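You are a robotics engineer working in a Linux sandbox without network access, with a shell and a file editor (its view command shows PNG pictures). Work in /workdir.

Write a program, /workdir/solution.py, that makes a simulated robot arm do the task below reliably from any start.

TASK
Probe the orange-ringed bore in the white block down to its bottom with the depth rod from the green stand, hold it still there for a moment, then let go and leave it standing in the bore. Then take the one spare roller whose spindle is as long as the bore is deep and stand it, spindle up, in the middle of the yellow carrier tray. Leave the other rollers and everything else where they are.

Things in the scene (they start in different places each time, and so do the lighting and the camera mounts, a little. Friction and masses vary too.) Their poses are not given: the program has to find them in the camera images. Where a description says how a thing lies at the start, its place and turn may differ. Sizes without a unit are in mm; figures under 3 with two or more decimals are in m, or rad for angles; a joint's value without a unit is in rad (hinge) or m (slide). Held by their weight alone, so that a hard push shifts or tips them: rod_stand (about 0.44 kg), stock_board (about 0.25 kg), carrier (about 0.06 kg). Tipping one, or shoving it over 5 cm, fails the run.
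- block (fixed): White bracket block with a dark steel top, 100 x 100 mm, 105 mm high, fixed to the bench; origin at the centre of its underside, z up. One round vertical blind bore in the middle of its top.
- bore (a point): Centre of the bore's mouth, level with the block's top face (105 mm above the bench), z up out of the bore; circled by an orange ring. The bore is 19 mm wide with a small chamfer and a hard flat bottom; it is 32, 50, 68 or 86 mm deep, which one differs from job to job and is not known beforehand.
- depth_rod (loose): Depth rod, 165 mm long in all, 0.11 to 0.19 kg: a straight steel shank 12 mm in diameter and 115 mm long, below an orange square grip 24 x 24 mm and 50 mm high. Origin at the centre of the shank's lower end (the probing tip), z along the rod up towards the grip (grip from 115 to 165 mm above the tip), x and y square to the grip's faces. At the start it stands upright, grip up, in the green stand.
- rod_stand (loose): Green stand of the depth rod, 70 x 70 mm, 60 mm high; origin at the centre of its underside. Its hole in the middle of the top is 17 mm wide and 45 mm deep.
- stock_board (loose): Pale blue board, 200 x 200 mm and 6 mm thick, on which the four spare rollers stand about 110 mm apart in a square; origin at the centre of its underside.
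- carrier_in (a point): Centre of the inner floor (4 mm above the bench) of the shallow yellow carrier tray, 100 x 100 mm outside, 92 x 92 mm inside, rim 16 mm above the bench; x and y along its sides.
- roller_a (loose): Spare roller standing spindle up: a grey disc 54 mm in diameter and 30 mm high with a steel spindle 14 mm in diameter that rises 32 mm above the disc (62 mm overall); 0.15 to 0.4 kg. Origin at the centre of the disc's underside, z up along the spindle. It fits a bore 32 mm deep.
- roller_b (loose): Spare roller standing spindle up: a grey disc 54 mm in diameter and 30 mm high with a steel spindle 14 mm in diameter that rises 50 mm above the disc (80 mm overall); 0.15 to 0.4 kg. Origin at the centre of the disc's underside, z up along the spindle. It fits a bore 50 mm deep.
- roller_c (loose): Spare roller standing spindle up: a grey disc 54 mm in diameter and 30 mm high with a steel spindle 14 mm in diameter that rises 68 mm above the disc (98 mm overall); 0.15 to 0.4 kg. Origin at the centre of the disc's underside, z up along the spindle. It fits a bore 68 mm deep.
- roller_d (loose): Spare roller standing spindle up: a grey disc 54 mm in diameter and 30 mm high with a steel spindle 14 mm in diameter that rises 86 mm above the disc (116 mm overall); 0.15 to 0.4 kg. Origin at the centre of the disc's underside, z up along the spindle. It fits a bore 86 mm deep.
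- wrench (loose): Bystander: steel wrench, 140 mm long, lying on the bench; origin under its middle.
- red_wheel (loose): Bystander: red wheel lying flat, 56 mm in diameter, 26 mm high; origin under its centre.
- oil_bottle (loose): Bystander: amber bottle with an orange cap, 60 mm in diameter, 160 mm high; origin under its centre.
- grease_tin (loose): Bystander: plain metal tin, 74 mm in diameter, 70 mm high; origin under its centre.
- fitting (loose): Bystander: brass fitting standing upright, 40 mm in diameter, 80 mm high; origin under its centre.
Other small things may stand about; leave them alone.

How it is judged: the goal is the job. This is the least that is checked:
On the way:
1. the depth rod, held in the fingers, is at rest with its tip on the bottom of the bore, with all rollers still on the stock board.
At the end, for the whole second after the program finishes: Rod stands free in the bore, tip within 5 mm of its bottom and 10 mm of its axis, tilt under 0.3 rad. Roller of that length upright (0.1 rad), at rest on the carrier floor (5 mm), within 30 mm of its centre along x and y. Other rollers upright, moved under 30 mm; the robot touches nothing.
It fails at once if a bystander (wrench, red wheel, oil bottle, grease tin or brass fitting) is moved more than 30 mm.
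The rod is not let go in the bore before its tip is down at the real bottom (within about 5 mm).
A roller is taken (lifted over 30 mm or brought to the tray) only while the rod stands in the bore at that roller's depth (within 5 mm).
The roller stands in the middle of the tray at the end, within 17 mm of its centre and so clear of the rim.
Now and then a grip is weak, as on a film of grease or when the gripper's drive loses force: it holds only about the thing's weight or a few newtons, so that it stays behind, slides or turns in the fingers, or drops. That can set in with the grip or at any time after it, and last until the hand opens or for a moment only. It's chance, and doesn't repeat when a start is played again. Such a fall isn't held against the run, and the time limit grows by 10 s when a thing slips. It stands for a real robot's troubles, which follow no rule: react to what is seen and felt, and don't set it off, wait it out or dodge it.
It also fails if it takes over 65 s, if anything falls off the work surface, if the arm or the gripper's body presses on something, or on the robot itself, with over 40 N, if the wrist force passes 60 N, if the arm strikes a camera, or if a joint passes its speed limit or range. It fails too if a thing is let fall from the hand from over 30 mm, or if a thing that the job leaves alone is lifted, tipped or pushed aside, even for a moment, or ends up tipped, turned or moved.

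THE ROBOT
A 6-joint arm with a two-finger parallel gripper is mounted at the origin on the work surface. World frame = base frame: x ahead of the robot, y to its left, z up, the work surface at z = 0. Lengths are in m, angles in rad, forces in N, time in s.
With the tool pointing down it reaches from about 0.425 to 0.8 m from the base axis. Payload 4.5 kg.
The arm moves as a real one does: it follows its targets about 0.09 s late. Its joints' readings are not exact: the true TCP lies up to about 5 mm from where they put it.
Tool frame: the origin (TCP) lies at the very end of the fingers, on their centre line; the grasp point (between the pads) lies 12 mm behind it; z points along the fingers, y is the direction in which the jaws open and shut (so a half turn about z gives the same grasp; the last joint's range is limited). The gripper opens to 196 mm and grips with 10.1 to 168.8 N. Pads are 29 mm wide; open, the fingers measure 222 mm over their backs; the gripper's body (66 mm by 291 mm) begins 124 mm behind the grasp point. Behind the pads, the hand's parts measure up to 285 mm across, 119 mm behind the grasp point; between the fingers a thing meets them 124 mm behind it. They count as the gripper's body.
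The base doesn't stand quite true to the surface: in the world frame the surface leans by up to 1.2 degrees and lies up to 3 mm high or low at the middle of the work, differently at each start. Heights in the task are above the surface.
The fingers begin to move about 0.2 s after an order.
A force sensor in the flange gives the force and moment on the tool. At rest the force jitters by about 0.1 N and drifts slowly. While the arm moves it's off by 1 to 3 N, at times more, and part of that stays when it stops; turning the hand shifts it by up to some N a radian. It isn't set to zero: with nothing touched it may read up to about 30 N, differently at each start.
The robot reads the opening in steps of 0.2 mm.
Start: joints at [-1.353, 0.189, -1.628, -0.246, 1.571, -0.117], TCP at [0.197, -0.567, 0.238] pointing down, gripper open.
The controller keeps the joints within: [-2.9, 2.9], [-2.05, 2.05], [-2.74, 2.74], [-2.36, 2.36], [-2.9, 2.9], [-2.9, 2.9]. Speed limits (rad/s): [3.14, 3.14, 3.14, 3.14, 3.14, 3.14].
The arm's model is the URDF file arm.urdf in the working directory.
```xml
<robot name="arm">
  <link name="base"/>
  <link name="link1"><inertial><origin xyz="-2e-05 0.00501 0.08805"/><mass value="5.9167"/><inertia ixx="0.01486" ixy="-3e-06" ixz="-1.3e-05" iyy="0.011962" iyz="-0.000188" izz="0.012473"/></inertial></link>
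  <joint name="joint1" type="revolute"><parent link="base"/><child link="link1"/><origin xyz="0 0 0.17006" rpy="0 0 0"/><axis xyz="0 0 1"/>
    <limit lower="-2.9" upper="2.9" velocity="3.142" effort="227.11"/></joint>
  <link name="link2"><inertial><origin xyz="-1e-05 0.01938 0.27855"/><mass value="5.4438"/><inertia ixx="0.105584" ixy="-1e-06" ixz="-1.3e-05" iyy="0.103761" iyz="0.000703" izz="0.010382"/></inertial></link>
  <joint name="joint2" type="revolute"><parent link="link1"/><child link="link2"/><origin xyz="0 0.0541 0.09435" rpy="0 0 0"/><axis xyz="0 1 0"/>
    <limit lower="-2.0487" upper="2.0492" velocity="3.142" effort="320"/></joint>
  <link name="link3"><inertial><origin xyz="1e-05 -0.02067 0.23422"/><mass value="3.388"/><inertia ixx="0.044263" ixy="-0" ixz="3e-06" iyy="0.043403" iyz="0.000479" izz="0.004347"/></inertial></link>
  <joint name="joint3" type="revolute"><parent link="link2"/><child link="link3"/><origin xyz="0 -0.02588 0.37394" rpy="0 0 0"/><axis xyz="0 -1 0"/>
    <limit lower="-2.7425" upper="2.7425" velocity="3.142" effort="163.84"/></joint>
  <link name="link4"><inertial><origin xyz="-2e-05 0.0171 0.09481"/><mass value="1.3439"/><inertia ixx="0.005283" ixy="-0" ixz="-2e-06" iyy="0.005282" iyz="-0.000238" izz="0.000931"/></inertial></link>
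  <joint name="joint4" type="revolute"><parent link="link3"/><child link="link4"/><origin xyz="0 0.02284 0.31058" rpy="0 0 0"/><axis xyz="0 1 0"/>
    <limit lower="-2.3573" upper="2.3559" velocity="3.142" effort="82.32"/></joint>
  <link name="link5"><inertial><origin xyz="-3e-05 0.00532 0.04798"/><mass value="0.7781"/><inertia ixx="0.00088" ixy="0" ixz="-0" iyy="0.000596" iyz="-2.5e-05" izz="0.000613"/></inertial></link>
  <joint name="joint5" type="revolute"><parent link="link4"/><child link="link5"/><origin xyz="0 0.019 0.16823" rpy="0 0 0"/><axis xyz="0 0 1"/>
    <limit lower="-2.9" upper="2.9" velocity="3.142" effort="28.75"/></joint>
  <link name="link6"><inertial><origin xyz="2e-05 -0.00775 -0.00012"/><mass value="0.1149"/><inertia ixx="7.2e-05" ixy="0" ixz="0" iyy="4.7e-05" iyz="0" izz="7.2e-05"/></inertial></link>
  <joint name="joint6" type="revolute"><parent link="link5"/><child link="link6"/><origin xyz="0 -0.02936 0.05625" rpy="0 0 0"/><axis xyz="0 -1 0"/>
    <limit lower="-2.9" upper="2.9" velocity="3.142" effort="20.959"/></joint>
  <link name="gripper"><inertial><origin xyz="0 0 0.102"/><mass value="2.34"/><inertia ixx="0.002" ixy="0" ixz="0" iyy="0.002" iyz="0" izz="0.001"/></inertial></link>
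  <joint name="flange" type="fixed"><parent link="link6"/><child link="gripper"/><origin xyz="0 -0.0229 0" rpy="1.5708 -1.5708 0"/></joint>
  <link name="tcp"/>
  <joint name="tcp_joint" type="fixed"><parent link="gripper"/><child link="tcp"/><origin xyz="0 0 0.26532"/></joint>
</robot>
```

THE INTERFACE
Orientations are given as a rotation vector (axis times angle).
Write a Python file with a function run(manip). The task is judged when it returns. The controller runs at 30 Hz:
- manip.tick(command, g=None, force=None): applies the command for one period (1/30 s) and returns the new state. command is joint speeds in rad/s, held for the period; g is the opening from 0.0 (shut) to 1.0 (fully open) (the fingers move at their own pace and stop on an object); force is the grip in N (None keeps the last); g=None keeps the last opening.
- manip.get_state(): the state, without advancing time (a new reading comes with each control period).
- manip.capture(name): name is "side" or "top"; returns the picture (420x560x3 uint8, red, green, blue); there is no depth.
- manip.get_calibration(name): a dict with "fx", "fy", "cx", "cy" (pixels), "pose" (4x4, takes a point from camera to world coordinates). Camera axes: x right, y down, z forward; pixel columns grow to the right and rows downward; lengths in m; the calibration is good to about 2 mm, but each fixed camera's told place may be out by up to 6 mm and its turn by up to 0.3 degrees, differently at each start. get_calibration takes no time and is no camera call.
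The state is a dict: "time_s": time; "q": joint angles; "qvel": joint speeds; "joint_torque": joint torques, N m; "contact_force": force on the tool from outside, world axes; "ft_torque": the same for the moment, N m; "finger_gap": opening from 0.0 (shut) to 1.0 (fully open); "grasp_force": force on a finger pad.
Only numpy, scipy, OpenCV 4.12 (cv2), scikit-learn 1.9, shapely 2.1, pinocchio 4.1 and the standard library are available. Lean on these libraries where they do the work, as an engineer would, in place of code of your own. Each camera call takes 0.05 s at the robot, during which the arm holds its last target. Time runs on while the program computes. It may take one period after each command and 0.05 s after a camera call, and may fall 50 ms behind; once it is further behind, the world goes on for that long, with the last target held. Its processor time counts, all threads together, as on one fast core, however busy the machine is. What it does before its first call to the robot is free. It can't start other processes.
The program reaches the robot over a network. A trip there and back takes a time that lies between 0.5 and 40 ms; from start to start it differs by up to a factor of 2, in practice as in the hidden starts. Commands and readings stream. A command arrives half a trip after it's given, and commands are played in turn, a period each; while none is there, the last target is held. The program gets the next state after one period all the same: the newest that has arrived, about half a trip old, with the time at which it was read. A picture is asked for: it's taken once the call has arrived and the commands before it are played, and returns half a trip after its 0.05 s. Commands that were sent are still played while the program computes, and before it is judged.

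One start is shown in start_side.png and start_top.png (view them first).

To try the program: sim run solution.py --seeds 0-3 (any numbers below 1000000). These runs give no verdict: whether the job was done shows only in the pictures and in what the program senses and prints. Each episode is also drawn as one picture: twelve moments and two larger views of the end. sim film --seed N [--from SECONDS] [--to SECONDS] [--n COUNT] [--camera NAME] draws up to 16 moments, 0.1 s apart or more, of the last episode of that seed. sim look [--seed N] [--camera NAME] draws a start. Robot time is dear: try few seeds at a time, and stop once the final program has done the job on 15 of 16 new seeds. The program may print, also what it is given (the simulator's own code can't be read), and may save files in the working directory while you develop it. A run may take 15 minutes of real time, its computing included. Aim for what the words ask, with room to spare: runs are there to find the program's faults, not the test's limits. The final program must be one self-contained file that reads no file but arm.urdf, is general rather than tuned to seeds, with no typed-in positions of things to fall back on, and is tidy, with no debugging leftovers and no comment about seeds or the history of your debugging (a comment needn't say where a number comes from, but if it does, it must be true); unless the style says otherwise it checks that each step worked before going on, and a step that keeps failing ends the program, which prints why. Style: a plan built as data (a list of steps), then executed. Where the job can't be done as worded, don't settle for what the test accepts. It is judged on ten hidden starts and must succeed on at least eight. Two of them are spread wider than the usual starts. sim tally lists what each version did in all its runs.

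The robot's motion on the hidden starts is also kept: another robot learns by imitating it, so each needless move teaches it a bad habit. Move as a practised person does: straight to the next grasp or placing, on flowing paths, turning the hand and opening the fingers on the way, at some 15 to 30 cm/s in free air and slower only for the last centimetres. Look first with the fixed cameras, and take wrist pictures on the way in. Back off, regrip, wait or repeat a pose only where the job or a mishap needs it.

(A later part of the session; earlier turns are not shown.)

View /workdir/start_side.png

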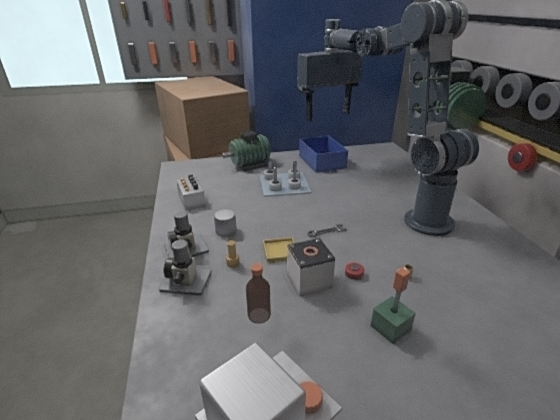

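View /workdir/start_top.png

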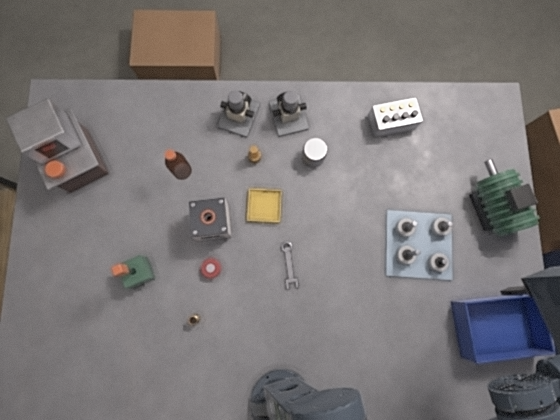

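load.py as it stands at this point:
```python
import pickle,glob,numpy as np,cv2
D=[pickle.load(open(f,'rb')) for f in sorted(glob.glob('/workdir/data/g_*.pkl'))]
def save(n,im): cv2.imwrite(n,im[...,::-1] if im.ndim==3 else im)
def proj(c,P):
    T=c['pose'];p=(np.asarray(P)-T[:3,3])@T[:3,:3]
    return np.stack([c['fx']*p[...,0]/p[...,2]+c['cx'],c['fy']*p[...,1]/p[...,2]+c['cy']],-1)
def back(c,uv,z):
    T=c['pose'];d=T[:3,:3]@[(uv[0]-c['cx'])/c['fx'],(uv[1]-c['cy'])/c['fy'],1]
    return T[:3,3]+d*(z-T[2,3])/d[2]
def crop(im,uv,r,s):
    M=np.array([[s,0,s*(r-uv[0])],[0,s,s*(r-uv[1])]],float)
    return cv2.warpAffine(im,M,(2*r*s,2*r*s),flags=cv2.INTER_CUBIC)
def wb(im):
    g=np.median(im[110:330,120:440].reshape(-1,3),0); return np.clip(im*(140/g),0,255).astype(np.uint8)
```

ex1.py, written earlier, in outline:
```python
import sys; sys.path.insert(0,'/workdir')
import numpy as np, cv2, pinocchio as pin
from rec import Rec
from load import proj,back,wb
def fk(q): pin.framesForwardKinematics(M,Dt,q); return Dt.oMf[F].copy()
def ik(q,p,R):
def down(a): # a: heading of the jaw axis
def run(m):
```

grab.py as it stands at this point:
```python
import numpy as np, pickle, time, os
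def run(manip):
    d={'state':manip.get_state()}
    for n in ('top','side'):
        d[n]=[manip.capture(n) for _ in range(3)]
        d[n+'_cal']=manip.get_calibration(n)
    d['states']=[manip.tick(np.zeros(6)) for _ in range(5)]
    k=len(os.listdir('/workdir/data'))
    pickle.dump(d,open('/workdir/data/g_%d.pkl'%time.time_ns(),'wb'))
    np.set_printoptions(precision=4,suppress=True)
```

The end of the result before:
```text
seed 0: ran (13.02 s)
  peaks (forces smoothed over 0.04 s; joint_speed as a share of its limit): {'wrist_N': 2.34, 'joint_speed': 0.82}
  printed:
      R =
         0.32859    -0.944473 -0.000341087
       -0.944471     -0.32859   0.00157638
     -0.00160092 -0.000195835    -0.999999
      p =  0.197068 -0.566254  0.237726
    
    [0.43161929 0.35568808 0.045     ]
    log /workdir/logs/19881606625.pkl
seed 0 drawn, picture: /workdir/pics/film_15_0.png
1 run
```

```bash
cd /workdir; cat > an1.py <<'E'
from load import *
from ex1 import fk
L=pickle.load(open(sorted(glob.glob('logs/*.pkl'))[-1],'rb'))
R={'top':[],'side':[]}
for n,k,s,im in L['pics'][2:]:
    T=fk(s['q']);uv=proj(L['cal'][n],T.translation)
    c=crop(im,uv,60,5);cv2.circle(c,(300,300),3,(255,0,0),-1);R[n].append(c)
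for n in R: save('/tmp/%s.png'%n,np.vstack([np.hstack(R[n][:3]),np.hstack(R[n][3:])]))
q0=L['pics'][0][2]['q'];qt=q0+np.cumsum([t[0] for t in L['ticks']],0)/30
np.set_printoptions(precision=4,suppress=True,linewidth=200)
for i in list(range(0,140,4))+[k-1 for n,k,_,_ in L['pics'][2::2]]:
    s=L['ticks'][i][3];print(i,round(s['time_s'],3),1000*(fk(s['q']).translation-fk(qt[i]).translation).round(4),s['contact_force'].round(2),s['ft_torque'].round(2),round(s['finger_gap'],3),qt[i].round(2))
E
python an1.py
```

View /tmp/top.png

View /tmp/side.png

```text
0 0.133 [-0. -0.  0.] [  6.88  12.92 -21.88] [ 0.44 -0.03  0.13] 1.0 [-1.35  0.19 -1.63 -0.25  1.57 -0.12]
4 0.267 [-1.4 -2.1 -0.2] [  6.73  11.94 -22.1 ] [0.35 0.02 0.11] 1.0 [-1.35  0.18 -1.63 -0.25  1.57 -0.13]
8 0.4 [-4.8 -7.1 -0.5] [  5.32  11.63 -21.55] [0.27 0.08 0.09] 0.93 [-1.33  0.17 -1.66 -0.25  1.57 -0.17]
12 0.533 [ -9.2 -14.1  -0.6] [  5.01  12.63 -24.08] [0.24 0.11 0.1 ] 0.785 [-1.3   0.13 -1.7  -0.25  1.57 -0.27]
16 0.667 [-13.8 -21.4  -0.9] [  3.95  12.17 -21.95] [0.18 0.16 0.09] 0.635 [-1.25  0.07 -1.76 -0.25  1.57 -0.41]
20 0.8 [-17.8 -28.3  -1. ] [  2.49  12.1  -23.62] [0.19 0.15 0.08] 0.484 [-1.17  0.   -1.82 -0.25  1.57 -0.6 ]
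24 0.933 [-20.6 -33.6  -0.8] [  1.87  10.76 -24.54] [0.15 0.13 0.06] 0.406 [-1.07 -0.07 -1.88 -0.24  1.57 -0.81]
28 1.067 [-22.3 -36.4  -0.9] [  1.23  13.07 -22.21] [0.14 0.07 0.03] 0.401 [-0.94 -0.12 -1.92 -0.22  1.57 -1.02]
32 1.2 [-22.3 -36.7  -0.8] [  2.97  11.66 -23.2 ] [ 0.14 -0.01 -0.01] 0.4 [-0.8  -0.16 -1.94 -0.21  1.57 -1.23]
36 1.333 [-21.  -34.5  -0.7] [ -0.28   8.89 -21.4 ] [ 0.1  -0.19 -0.02] 0.4 [-0.67 -0.16 -1.93 -0.2   1.57 -1.42]
40 1.467 [-18.6 -29.6  -0.6] [  2.     7.9  -22.51] [ 0.2  -0.21 -0.03] 0.4 [-0.54 -0.14 -1.91 -0.2   1.57 -1.59]
44 1.6 [-14.7 -23.3  -0.1] [  3.05   8.75 -22.15] [ 0.23 -0.32 -0.03] 0.4 [-0.45 -0.11 -1.88 -0.2   1.57 -1.73]
48 1.733 [-10.1 -16.    0.2] [  4.94   7.36 -22.49] [ 0.25 -0.39 -0.03] 0.4 [-0.39 -0.09 -1.85 -0.2   1.57 -1.83]
52 1.867 [-5.6 -8.7  0.5] [  4.48   6.14 -22.47] [ 0.26 -0.39 -0.03] 0.4 [-0.35 -0.07 -1.84 -0.19  1.57 -1.88]
56 2.0 [-1.9 -3.   0.7] [  4.     5.32 -22.52] [ 0.22 -0.37 -0.04] 0.4 [-0.34 -0.07 -1.83 -0.19  1.57 -1.9 ]
60 2.133 [-0.  -0.4  0.8] [  3.3    4.66 -23.03] [ 0.12 -0.32 -0.05] 0.4 [-0.34 -0.06 -1.83 -0.19  1.57 -1.91]
64 2.267 [ 0.2 -0.3  0.8] [  2.94   4.2  -22.89] [ 0.07 -0.29 -0.04] 0.4 [-0.34 -0.06 -1.83 -0.19  1.57 -1.91]
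68 2.4 [ 0.3 -0.3  0.8] [  2.95   4.69 -23.16] [ 0.09 -0.29 -0.06] 0.4 [-0.34 -0.06 -1.83 -0.19  1.57 -1.91]
72 2.642 [ 0.4 -0.7  0.8] [  3.18   4.24 -23.39] [ 0.08 -0.3  -0.06] 0.4 [-0.33 -0.07 -1.83 -0.19  1.57 -1.91]
76 2.775 [ 1.3 -4.2  1.1] [  4.     3.19 -23.33] [-0.04 -0.35 -0.04] 0.387 [-0.32 -0.07 -1.84 -0.2   1.57 -1.9 ]
80 2.908 [  1.9 -10.1   1.3] [  4.51   1.79 -22.33] [-0.1  -0.35 -0.04] 0.308 [-0.3  -0.08 -1.85 -0.2   1.57 -1.87]
84 3.042 [  3.  -17.    2.3] [  3.85   3.03 -20.99] [-0.08 -0.35 -0.06] 0.3 [-0.25 -0.1  -1.88 -0.21  1.57 -1.82]
88 3.175 [  4.1 -23.8   3.2] [  3.16   2.4  -22.72] [-0.09 -0.31 -0.06] 0.3 [-0.18 -0.12 -1.91 -0.22  1.57 -1.75]
92 3.308 [  5.  -29.4   3.8] [  4.78   1.43 -22.86] [-0.07 -0.32 -0.04] 0.3 [-0.08 -0.14 -1.94 -0.23  1.57 -1.65]
96 3.442 [  5.7 -33.3   4.3] [  3.12   3.28 -20.83] [-0.01 -0.29 -0.06] 0.3 [ 0.03 -0.14 -1.96 -0.25  1.57 -1.54]
100 3.575 [  6.  -34.8   5.4] [  3.77   3.37 -22.49] [ 0.06 -0.29 -0.04] 0.3 [ 0.15 -0.12 -1.96 -0.28  1.57 -1.42]
104 3.708 [  5.3 -34.    4.9] [  3.27   2.98 -22.54] [ 0.11 -0.28 -0.05] 0.3 [ 0.27 -0.08 -1.95 -0.3   1.57 -1.3 ]
108 3.842 [  4.5 -30.8   4.3] [  3.83   5.17 -21.93] [ 0.16 -0.26 -0.05] 0.3 [ 0.37 -0.03 -1.93 -0.32  1.57 -1.2 ]
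112 3.975 [  3.6 -25.5   3.7] [  3.12   5.05 -22.69] [ 0.21 -0.3  -0.04] 0.3 [ 0.45  0.02 -1.89 -0.34  1.57 -1.12]
116 4.108 [  2.4 -18.9   2.9] [  4.07   5.1  -21.79] [ 0.22 -0.28 -0.04] 0.3 [ 0.51  0.06 -1.86 -0.35  1.57 -1.06]
120 4.242 [  1.2 -11.7   2. ] [  3.53   4.61 -21.53] [ 0.21 -0.27 -0.03] 0.3 [ 0.54  0.09 -1.84 -0.36  1.57 -1.03]
124 4.375 [ 0.5 -5.2  1.4] [  2.51   5.92 -22.56] [ 0.2  -0.28 -0.05] 0.3 [ 0.56  0.1  -1.83 -0.36  1.57 -1.01]
128 4.508 [ 0.2 -0.9  0.9] [  3.63   4.39 -22.23] [ 0.13 -0.3  -0.05] 0.3 [ 0.56  0.11 -1.82 -0.36  1.57 -1.01]
132 4.642 [0.3 0.1 0.8] [  3.6    3.68 -21.9 ] [ 0.05 -0.31 -0.05] 0.3 [ 0.56  0.11 -1.82 -0.36  1.57 -1.01]
136 4.775 [0.4 0.2 0.8] [  3.17   3.65 -21.98] [ 0.05 -0.31 -0.05] 0.3 [ 0.56  0.11 -1.82 -0.36  1.57 -1.01]
69 2.433 [ 0.3 -0.3  0.8] [  2.82   4.31 -23.17] [ 0.09 -0.3  -0.05] 0.4 [-0.34 -0.06 -1.83 -0.19  1.57 -1.91]
139 4.875 [0.4 0.2 0.8] [  3.28   3.72 -22.12] [ 0.03 -0.31 -0.04] 0.3 [ 0.56  0.11 -1.82 -0.36  1.57 -1.01]
173 6.108 [0.4 0.2 0.7] [  6.91   3.6  -22.29] [ 0.18 -0.43 -0.  ] 0.3 [ 0.56  0.11 -1.82 -0.36  1.57 -1.71]
213 7.542 [0.4 0.2 0.7] [  1.95   7.12 -22.6 ] [ 0.01 -0.17 -0.05] 0.5 [ 0.56  0.11 -1.82 -0.36  1.57 -0.31]
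259 9.183 [0.3 0.4 0.8] [  2.82   4.12 -22.04] [ 0.06 -0.28 -0.04] 0.12 [ 0.14  0.1  -1.66 -0.19  1.57 -1.43]
329 11.617 [ 0.5 -0.2  0.8] [  2.54   4.37 -22.91] [ 0.09 -0.29 -0.04] 0.25 [-0.66  0.24 -1.87 -0.54  1.57 -2.23]
```

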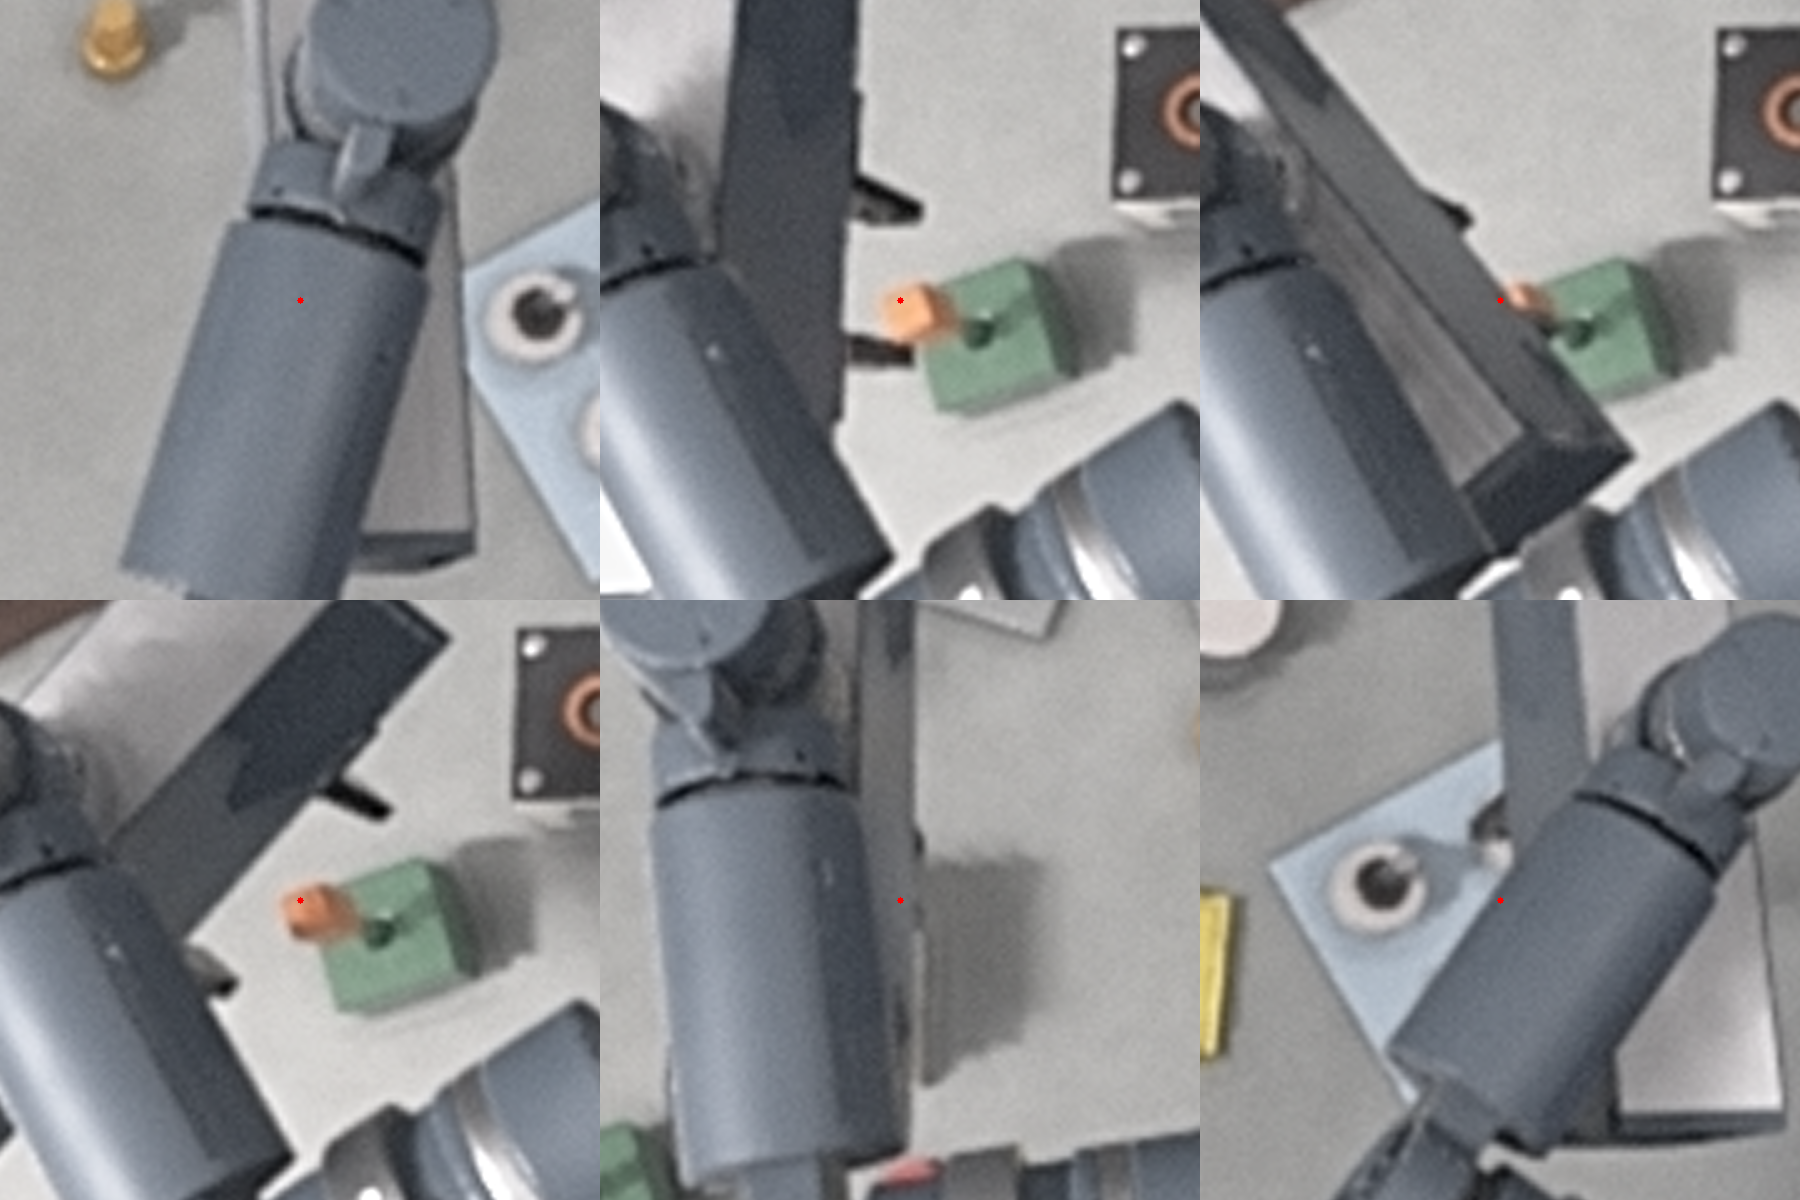

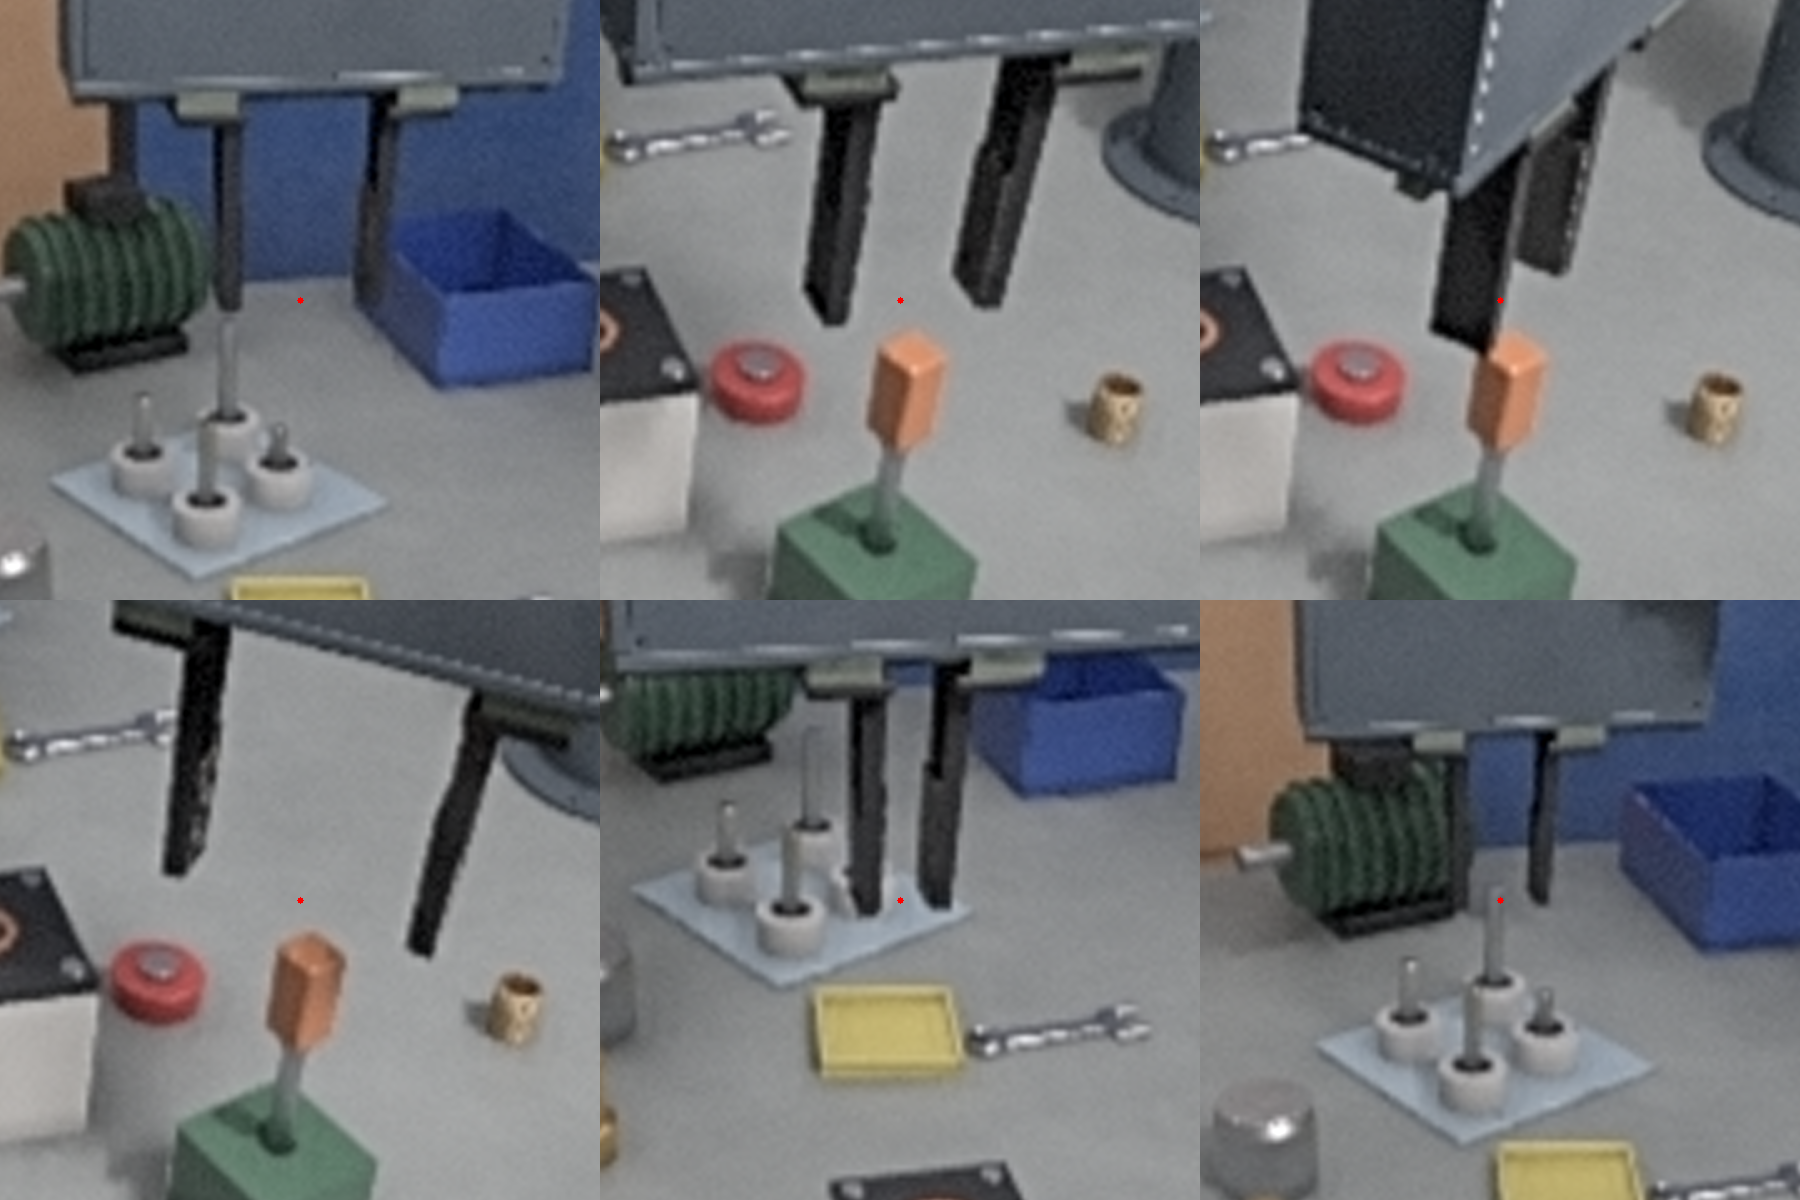

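```bash
cd /workdir; sed -i 's/range(3)/range(4)/; s/range(5)/range(1)/' grab.py; sim run grab.py --seeds 14-39 | grep -c ran
cat > vis.py <<'E'
import itertools
import cv2
import numpy as np
import pinocchio as pin
from scipy.optimize import least_squares
from scipy.special import expit

UP = np.array([0.0, 0.0, 1.0])
DEPTHS = np.array([0.032, 0.050, 0.068, 0.086])
BLOCK_TOP = 0.105
RING_RADIUS, RING_HOLE = 0.0175, 0.0110
GRIP_WIDTH, GRIP_HEIGHT, SHANK_LENGTH, SHANK_RADIUS = 0.024, 0.050, 0.115, 0.006
TIP_TO_GRIP = SHANK_LENGTH + GRIP_HEIGHT / 2
STAND_TOP, STAND_FLOOR = 0.060, 0.015
BOARD_TOP, BOARD_WIDTH = 0.006, 0.200
DISC_RADIUS, DISC_HEIGHT, HUB_RADIUS, SPINDLE_RADIUS = 0.027, 0.030, 0.015, 0.007
TRAY_WIDTH, TRAY_FLOOR, TRAY_RIM = 0.100, 0.004, 0.016

class Failure(Exception):
    pass

class Camera:
    def __init__(self, cal, error=np.zeros(6)):
        self.focal = np.array([cal["fx"], cal["fy"]])
        self.centre = np.array([cal["cx"], cal["cy"]])
        pose = np.asarray(cal["pose"])
        self.place = pose[:3, 3] + error[:3]
        self.turn = pin.exp3(error[3:]) @ pose[:3, :3]
    def project(self, points):
        local = (points - self.place) @ self.turn
        return local[..., :2] / local[..., 2:] * self.focal + self.centre
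    def at_height(self, pixels, z):
        flat = (np.asarray(pixels, float) - self.centre) / self.focal
        rays = np.concatenate([flat, np.ones_like(flat[..., :1])], -1) @ self.turn.T
        return self.place + rays * (z - self.place[2]) / rays[..., 2:]
    def scale(self, point):
        return self.focal[0] / ((point - self.place) @ self.turn[:, 2])

def about_z(angle):
    return pin.exp3(angle * UP)

CORNERS = np.array(list(itertools.product((-0.5, 0.5), repeat=3)))
CIRCLE = np.array([[np.cos(a), np.sin(a), 0.0] for a in np.arange(16) * np.pi / 8])

def box(centre, turn, size):
    return centre + (CORNERS * size) @ turn.T

def box_faces(centre, turn, size, eye):
    corners = box(centre, turn, size)
    side = np.sign((eye - centre) @ turn)
    return [corners[CORNERS[:, k] * side[k] > 0] for k in range(3)]

def disc(centre, radius, turn=np.eye(3)):
    return centre + radius * CIRCLE @ turn.T

def cylinder(base, radius, length, turn=np.eye(3)):
    rim = disc(base, radius, turn)
    return np.vstack([rim, rim + length * turn[:, 2]])

def depth_inside(pixels, outline):
    """How far each pixel lies inside the convex hull of some image points."""
    hull = outline[cv2.convexHull(outline.astype(np.float32), returnPoints=False)[:, 0]]
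    edges = np.roll(hull, -1, 0) - hull
    normals = edges[:, ::-1] * (-1, 1) / (np.linalg.norm(edges, axis=1)[:, None] + 1e-9)
    return (normals @ pixels.T - np.sum(normals * hull, 1)[:, None]).min(0)

class Patch:
    def __init__(self, image, outlines, margin, hidden=()):
        points = np.vstack(outlines)
        size = np.array(image.shape[1::-1])
        low = np.clip(points.min(0) - margin, 0, size).astype(int)
        high = np.clip(points.max(0) + margin + 1, 0, size).astype(int)
        pixels = np.mgrid[low[0]:high[0], low[1]:high[1]].reshape(2, -1).T
        keep = np.max([depth_inside(pixels, o) for o in outlines], 0) > -margin
        for outline in hidden:
            keep &= depth_inside(pixels, outline) < -1.5
        self.pixels = pixels[keep]
        self.values = self.sample(image)
    def sample(self, image):
        return np.atleast_3d(image)[self.pixels[:, 1], self.pixels[:, 0]].astype(float)
    def cover(self, outline, blur):
        return expit(depth_inside(self.pixels, outline) / blur)
    def misfit(self, layers):
        basis = np.column_stack(layers)
        self.colours = np.linalg.solve(basis.T @ basis + 1e-3 * np.eye(basis.shape[1]), basis.T @ self.values)
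        return self.values - basis @ self.colours

def stack(covers):
    """Visible share of each layer, given from back to front; the background comes first."""
    clear, shown = 1.0, []
    for cover in covers[::-1]:
        shown.append(clear * cover)
        clear = clear * (1 - cover)
    return [clear] + shown[::-1]

def refine(misfit, start, step=0.05):
    """Robust least squares in a few unknowns of the order of a pixel."""
    start = np.asarray(start, float)
    fit = least_squares(lambda d: misfit(start + d - 1).ravel(), np.ones(len(start)), diff_step=step*0.2, loss="soft_l1", f_scale=8.0,
                        xtol=5e-3, ftol=1e-3, max_nfev=12)
    return start + fit.x - 1, fit.cost

def balance(image, camera):
    grid = np.array([[x, y, 0] for x in np.linspace(0.25, 0.75, 20) for y in np.linspace(-0.5, 0.5, 30)])
    u, v = np.clip(camera.project(grid), 0, np.array(image.shape[1::-1]) - 1).astype(int).T
    return (140 / np.median(image[v, u], 0)).astype(np.float32)

def orangeness(image):
    r, g, b = cv2.split(image)
    return np.clip(np.minimum(r - g, 2.5 * (g - b)), 0, None)

def blobs(mask, least):
    count, labels, stats, _ = cv2.connectedComponentsWithStats(mask.astype(np.uint8))
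    return [np.argwhere(labels == k)[:, ::-1] for k in range(1, count) if stats[k, 4] >= least]

def hsv(image):
    return cv2.split(cv2.cvtColor(image, cv2.COLOR_RGB2HSV))

def in_reach(point):
    return point[0] > 0.1 and 0.3 < np.hypot(*point[:2]) < 0.85

def find_square(mask, camera, z, width, name):
    best, found = 0.3, None
    for pixels in blobs(mask, 120):
        hull = cv2.convexHull(pixels.astype(np.float32))[:, 0]
        flat = camera.at_height(hull, z)[:, :2].astype(np.float32)
        centre, size, angle = cv2.minAreaRect(flat)
        error = np.abs(np.array(size) / width - 1).max() + 1 - cv2.contourArea(flat) / max(size[0] * size[1], 1e-9)
        if error < best and in_reach(centre):
            best, found = error, (np.array([*centre, z]), np.radians(angle))
    if found is None:
        raise Failure(f"the {name} is not to be seen")
    return found
E
cat > t1.py <<'E'
from load import D,crop,save
from vis import *
import time
T=[]
for i,d in enumerate(D):
    cam=Camera(d['top_cal']);im=np.mean(d['top'],0).astype(np.float32);im*=balance(im,cam)
    h,s,v=hsv(im)
    o=[]
    for nm,m,z,w in (('tray',(h>35)&(h<70)&(s>.3),.012,.1),('board',(h>185)&(h<228)&(s>.11)&(s<.4)&(v>90),.006,.2)):
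        try: p,a=find_square(m,cam,z,w,nm);o.append((p.round(3),round(a,2)))
        except Failure as e: o.append(e)
    O=orangeness(im)
    c=[(len(b),cam.at_height(b.mean(0),.13)[:2].round(2).tolist()) for b in blobs(O>35,15)]
    print(i,o,c)
    T.append(np.hstack([np.clip(im,0,255),np.repeat(np.clip(O*2.5,0,255)[...,None],3,2)])[100:340].astype(np.uint8))
save('/tmp/a.png',np.vstack([np.hstack([t[:,90:470] for t in T[i:i+5]]) for i in range(10,40,5)]))
E
python t1.py
```

View /tmp/a.png

```text
26
0 [(array([ 0.533, -0.099,  0.012]), np.float64(0.08)), (array([ 0.434, -0.33 ,  0.006]), np.float64(1.21))] [(100, [0.68, 0.3]), (240, [0.63, 0.63]), (81, [0.53, 0.29])]
1 [(array([ 0.488, -0.12 ,  0.012]), np.float64(1.42)), (array([ 0.509, -0.334,  0.006]), np.float64(0.47))] [(89, [0.7, 0.3]), (273, [0.64, 0.63]), (29, [0.53, 0.22]), (96, [0.43, 0.38])]
2 [(array([ 0.544, -0.145,  0.012]), np.float64(1.55)), (array([ 0.411, -0.313,  0.006]), np.float64(1.2))] [(95, [0.71, 0.26]), (114, [0.65, 0.62]), (23, [0.54, 0.01]), (86, [0.36, 0.3])]
3 [(array([ 0.492, -0.035,  0.012]), np.float64(1.42)), (array([ 0.519, -0.274,  0.006]), np.float64(1.4))] [(67, [0.66, 0.28]), (168, [0.63, 0.62]), (78, [0.43, 0.36])]
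4 [(array([ 0.64 , -0.062,  0.012]), np.float64(0.07)), (array([ 0.497, -0.272,  0.006]), np.float64(1.28))] [(94, [0.7, 0.3]), (255, [0.64, 0.62]), (28, [0.58, 0.15]), (93, [0.53, 0.35])]
5 [(array([ 0.583, -0.048,  0.012]), np.float64(0.09)), (array([ 0.406, -0.341,  0.006]), np.float64(0.94))] [(231, [0.63, 0.61]), (104, [0.65, 0.32]), (115, [0.43, 0.37])]
6 [(array([0.448, 0.059, 0.012]), np.float64(1.37)), (array([ 0.493, -0.286,  0.006]), np.float64(0.0))] [(256, [0.63, 0.62]), (98, [0.64, 0.29]), (110, [0.57, 0.44])]
7 [(array([0.547, 0.022, 0.012]), np.float64(1.57)), (array([ 0.54 , -0.324,  0.006]), np.float64(0.12))] [(58, [0.7, -0.83]), (27, [0.66, 0.05]), (128, [0.67, 0.27]), (279, [0.64, 0.61]), (87, [0.53, 0.21]), (117, [0.44, 0.36])]
8 [(array([ 0.65 , -0.074,  0.012]), np.float64(1.51)), (array([ 0.488, -0.338,  0.006]), np.float64(1.1))] [(171, [0.63, 0.62]), (76, [0.66, 0.33]), (80, [0.51, 0.31])]
9 [(array([ 0.574, -0.001,  0.012]), np.float64(1.43)), (array([ 0.491, -0.238,  0.006]), np.float64(0.2))] [(85, [0.71, 0.31]), (235, [0.64, 0.62]), (79, [0.52, 0.36])]
10 [(array([ 0.615, -0.169,  0.012]), np.float64(1.48)), (array([ 0.464, -0.391,  0.006]), np.float64(0.06))] [(84, [0.67, 0.27]), (239, [0.64, 0.62]), (86, [0.5, 0.28])]
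11 [(array([ 0.489, -0.045,  0.012]), np.float64(1.43)), (array([ 0.539, -0.244,  0.006]), np.float64(0.03))] [(232, [0.62, 0.61]), (110, [0.64, 0.25]), (120, [0.44, 0.45])]
12 [(array([0.632, 0.037, 0.012]), np.float64(0.15)), Failure('the board is not to be seen')] [(30, [0.7, 0.05]), (99, [0.63, 0.36]), (252, [0.63, 0.62]), (126, [0.36, 0.44])]
13 [(array([0.522, 0.023, 0.012]), np.float64(0.15)), (array([ 0.563, -0.236,  0.006]), np.float64(0.21))] [(76, [0.72, 0.32]), (204, [0.64, 0.63]), (62, [0.52, 0.48])]
14 [(array([ 0.635, -0.034,  0.012]), np.float64(0.14)), Failure('the board is not to be seen')] [(63, [0.71, 0.35]), (190, [0.64, 0.63]), (93, [0.37, 0.38])]
15 [(array([0.636, 0.02 , 0.012]), np.float64(0.09)), (array([ 0.555, -0.206,  0.006]), np.float64(0.23))] [(71, [0.69, 0.34]), (208, [0.63, 0.63]), (71, [0.4, 0.23])]
16 [(array([ 0.526, -0.211,  0.012]), np.float64(0.2)), Failure('the board is not to be seen')] [(79, [0.67, 0.28]), (194, [0.63, 0.61]), (105, [0.45, 0.36])]
17 [(array([0.54 , 0.022, 0.012]), np.float64(0.15)), (array([ 0.486, -0.298,  0.006]), np.float64(1.0))] [(229, [0.63, 0.62]), (89, [0.63, 0.35]), (102, [0.47, 0.36])]
18 [(array([0.541, 0.009, 0.012]), np.float64(1.39)), (array([ 0.435, -0.325,  0.006]), np.float64(1.23))] [(109, [0.68, 0.3]), (29, [0.68, 0.06]), (240, [0.63, 0.62]), (120, [0.5, 0.45])]
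19 [(array([ 0.555, -0.041,  0.012]), np.float64(1.43)), Failure('the board is not to be seen')] [(25, [0.67, -0.01]), (78, [0.65, 0.33]), (210, [0.64, 0.63]), (116, [0.37, 0.42])]
20 [(array([ 0.622, -0.117,  0.012]), np.float64(1.44)), (array([ 0.459, -0.345,  0.006]), np.float64(1.48))] [(118, [0.71, 0.26]), (39, [0.67, 0.04]), (272, [0.63, 0.61]), (114, [0.58, 0.33])]
21 [(array([ 0.612, -0.065,  0.012]), np.float64(0.2)), (array([ 0.415, -0.343,  0.006]), np.float64(1.54))] [(65, [0.64, 0.3]), (198, [0.64, 0.63]), (96, [0.49, 0.45])]
22 [(array([ 0.58 , -0.125,  0.012]), np.float64(0.06)), (array([ 0.479, -0.386,  0.006]), np.float64(1.3))] [(174, [0.63, 0.62]), (54, [0.66, 0.29]), (99, [0.47, 0.49])]
23 [(array([ 0.516, -0.133,  0.012]), np.float64(0.08)), (array([ 0.516, -0.316,  0.006]), np.float64(0.07))] [(3428, [1.04, 0.33]), (87, [0.69, 0.31]), (115, [0.64, 0.63]), (57, [0.61, 0.13]), (77, [0.36, 0.28])]
24 [(array([ 0.584, -0.205,  0.012]), np.float64(1.51)), (array([ 0.475, -0.425,  0.006]), np.float64(0.24))] [(81, [0.67, 0.3]), (212, [0.64, 0.61]), (90, [0.54, 0.37])]
25 [(array([ 0.675, -0.027,  0.012]), np.float64(1.55)), (array([ 0.441, -0.278,  0.006]), np.float64(1.38))] [(72, [0.66, 0.34]), (209, [0.63, 0.61]), (95, [0.45, 0.45])]
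26 [(array([ 0.678, -0.119,  0.012]), np.float64(0.08)), (array([ 0.491, -0.281,  0.006]), np.float64(1.37))] [(242, [0.63, 0.61]), (99, [0.64, 0.28]), (102, [0.4, 0.48])]
27 [(array([ 0.697, -0.053,  0.012]), np.float64(1.38)), (array([ 0.585, -0.244,  0.006]), np.float64(0.1))] [(97, [0.68, 0.32]), (234, [0.64, 0.62]), (109, [0.52, 0.43])]
28 [(array([ 0.504, -0.045,  0.012]), np.float64(1.4)), (array([ 0.43 , -0.386,  0.006]), np.float64(1.12))] [(233, [0.63, 0.63]), (104, [0.67, 0.27]), (130, [0.42, 0.49])]
29 [(array([ 0.516, -0.043,  0.012]), np.float64(1.57)), (array([ 0.554, -0.33 ,  0.006]), np.float64(1.22))] [(55, [0.68, 0.28]), (153, [0.62, 0.61]), (100, [0.45, 0.42])]
30 [(array([ 0.604, -0.023,  0.012]), np.float64(0.16)), Failure('the board is not to be seen')] [(83, [0.66, 0.27]), (223, [0.62, 0.61]), (108, [0.45, 0.31])]
31 [(array([0.57 , 0.078, 0.012]), np.float64(0.2)), (array([ 0.583, -0.228,  0.006]), np.float64(0.2))] [(78, [0.65, 0.34]), (220, [0.63, 0.63]), (22, [0.41, 0.36])]
32 [(array([0.565, 0.034, 0.012]), np.float64(0.02)), (array([ 0.491, -0.386,  0.006]), np.float64(1.49))] [(143, [0.7, 0.34]), (278, [0.64, 0.62]), (134, [0.54, 0.42])]
33 [(array([0.622, 0.   , 0.012]), np.float64(1.47)), (array([ 0.43 , -0.345,  0.006]), np.float64(0.33))] [(112, [0.65, 0.33]), (248, [0.64, 0.62]), (89, [0.43, 0.4])]
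34 [(array([ 0.558, -0.116,  0.012]), np.float64(1.43)), (array([ 0.443, -0.36 ,  0.006]), np.float64(0.87))] [(89, [0.67, 0.3]), (190, [0.64, 0.62]), (116, [0.53, 0.45])]
35 [(array([ 0.529, -0.062,  0.012]), np.float64(0.06)), (array([ 0.445, -0.276,  0.006]), np.float64(1.4))] [(76, [0.66, 0.26]), (212, [0.63, 0.61]), (93, [0.57, 0.39])]
36 [(array([ 0.661, -0.034,  0.012]), np.float64(0.12)), (array([ 0.396, -0.368,  0.006]), np.float64(0.99))] [(100, [0.69, 0.29]), (247, [0.63, 0.62]), (66, [0.52, 0.2]), (95, [0.52, 0.38])]
37 [(array([ 0.605, -0.114,  0.012]), np.float64(1.53)), (array([ 0.43 , -0.329,  0.006]), np.float64(0.15))] [(104, [0.64, 0.31]), (254, [0.63, 0.62]), (103, [0.47, 0.34])]
38 [(array([0.667, 0.032, 0.012]), np.float64(1.39)), (array([ 0.497, -0.286,  0.006]), np.float64(0.23))] [(98, [0.67, 0.34]), (244, [0.63, 0.62]), (90, [0.35, 0.29])]
39 [(array([ 0.528, -0.166,  0.012]), np.float64(1.37)), (array([ 0.456, -0.402,  0.006]), np.float64(0.0))] [(71, [0.7, 0.26]), (52, [0.67, 0.04]), (192, [0.63, 0.62]), (93, [0.43, 0.27])]
```

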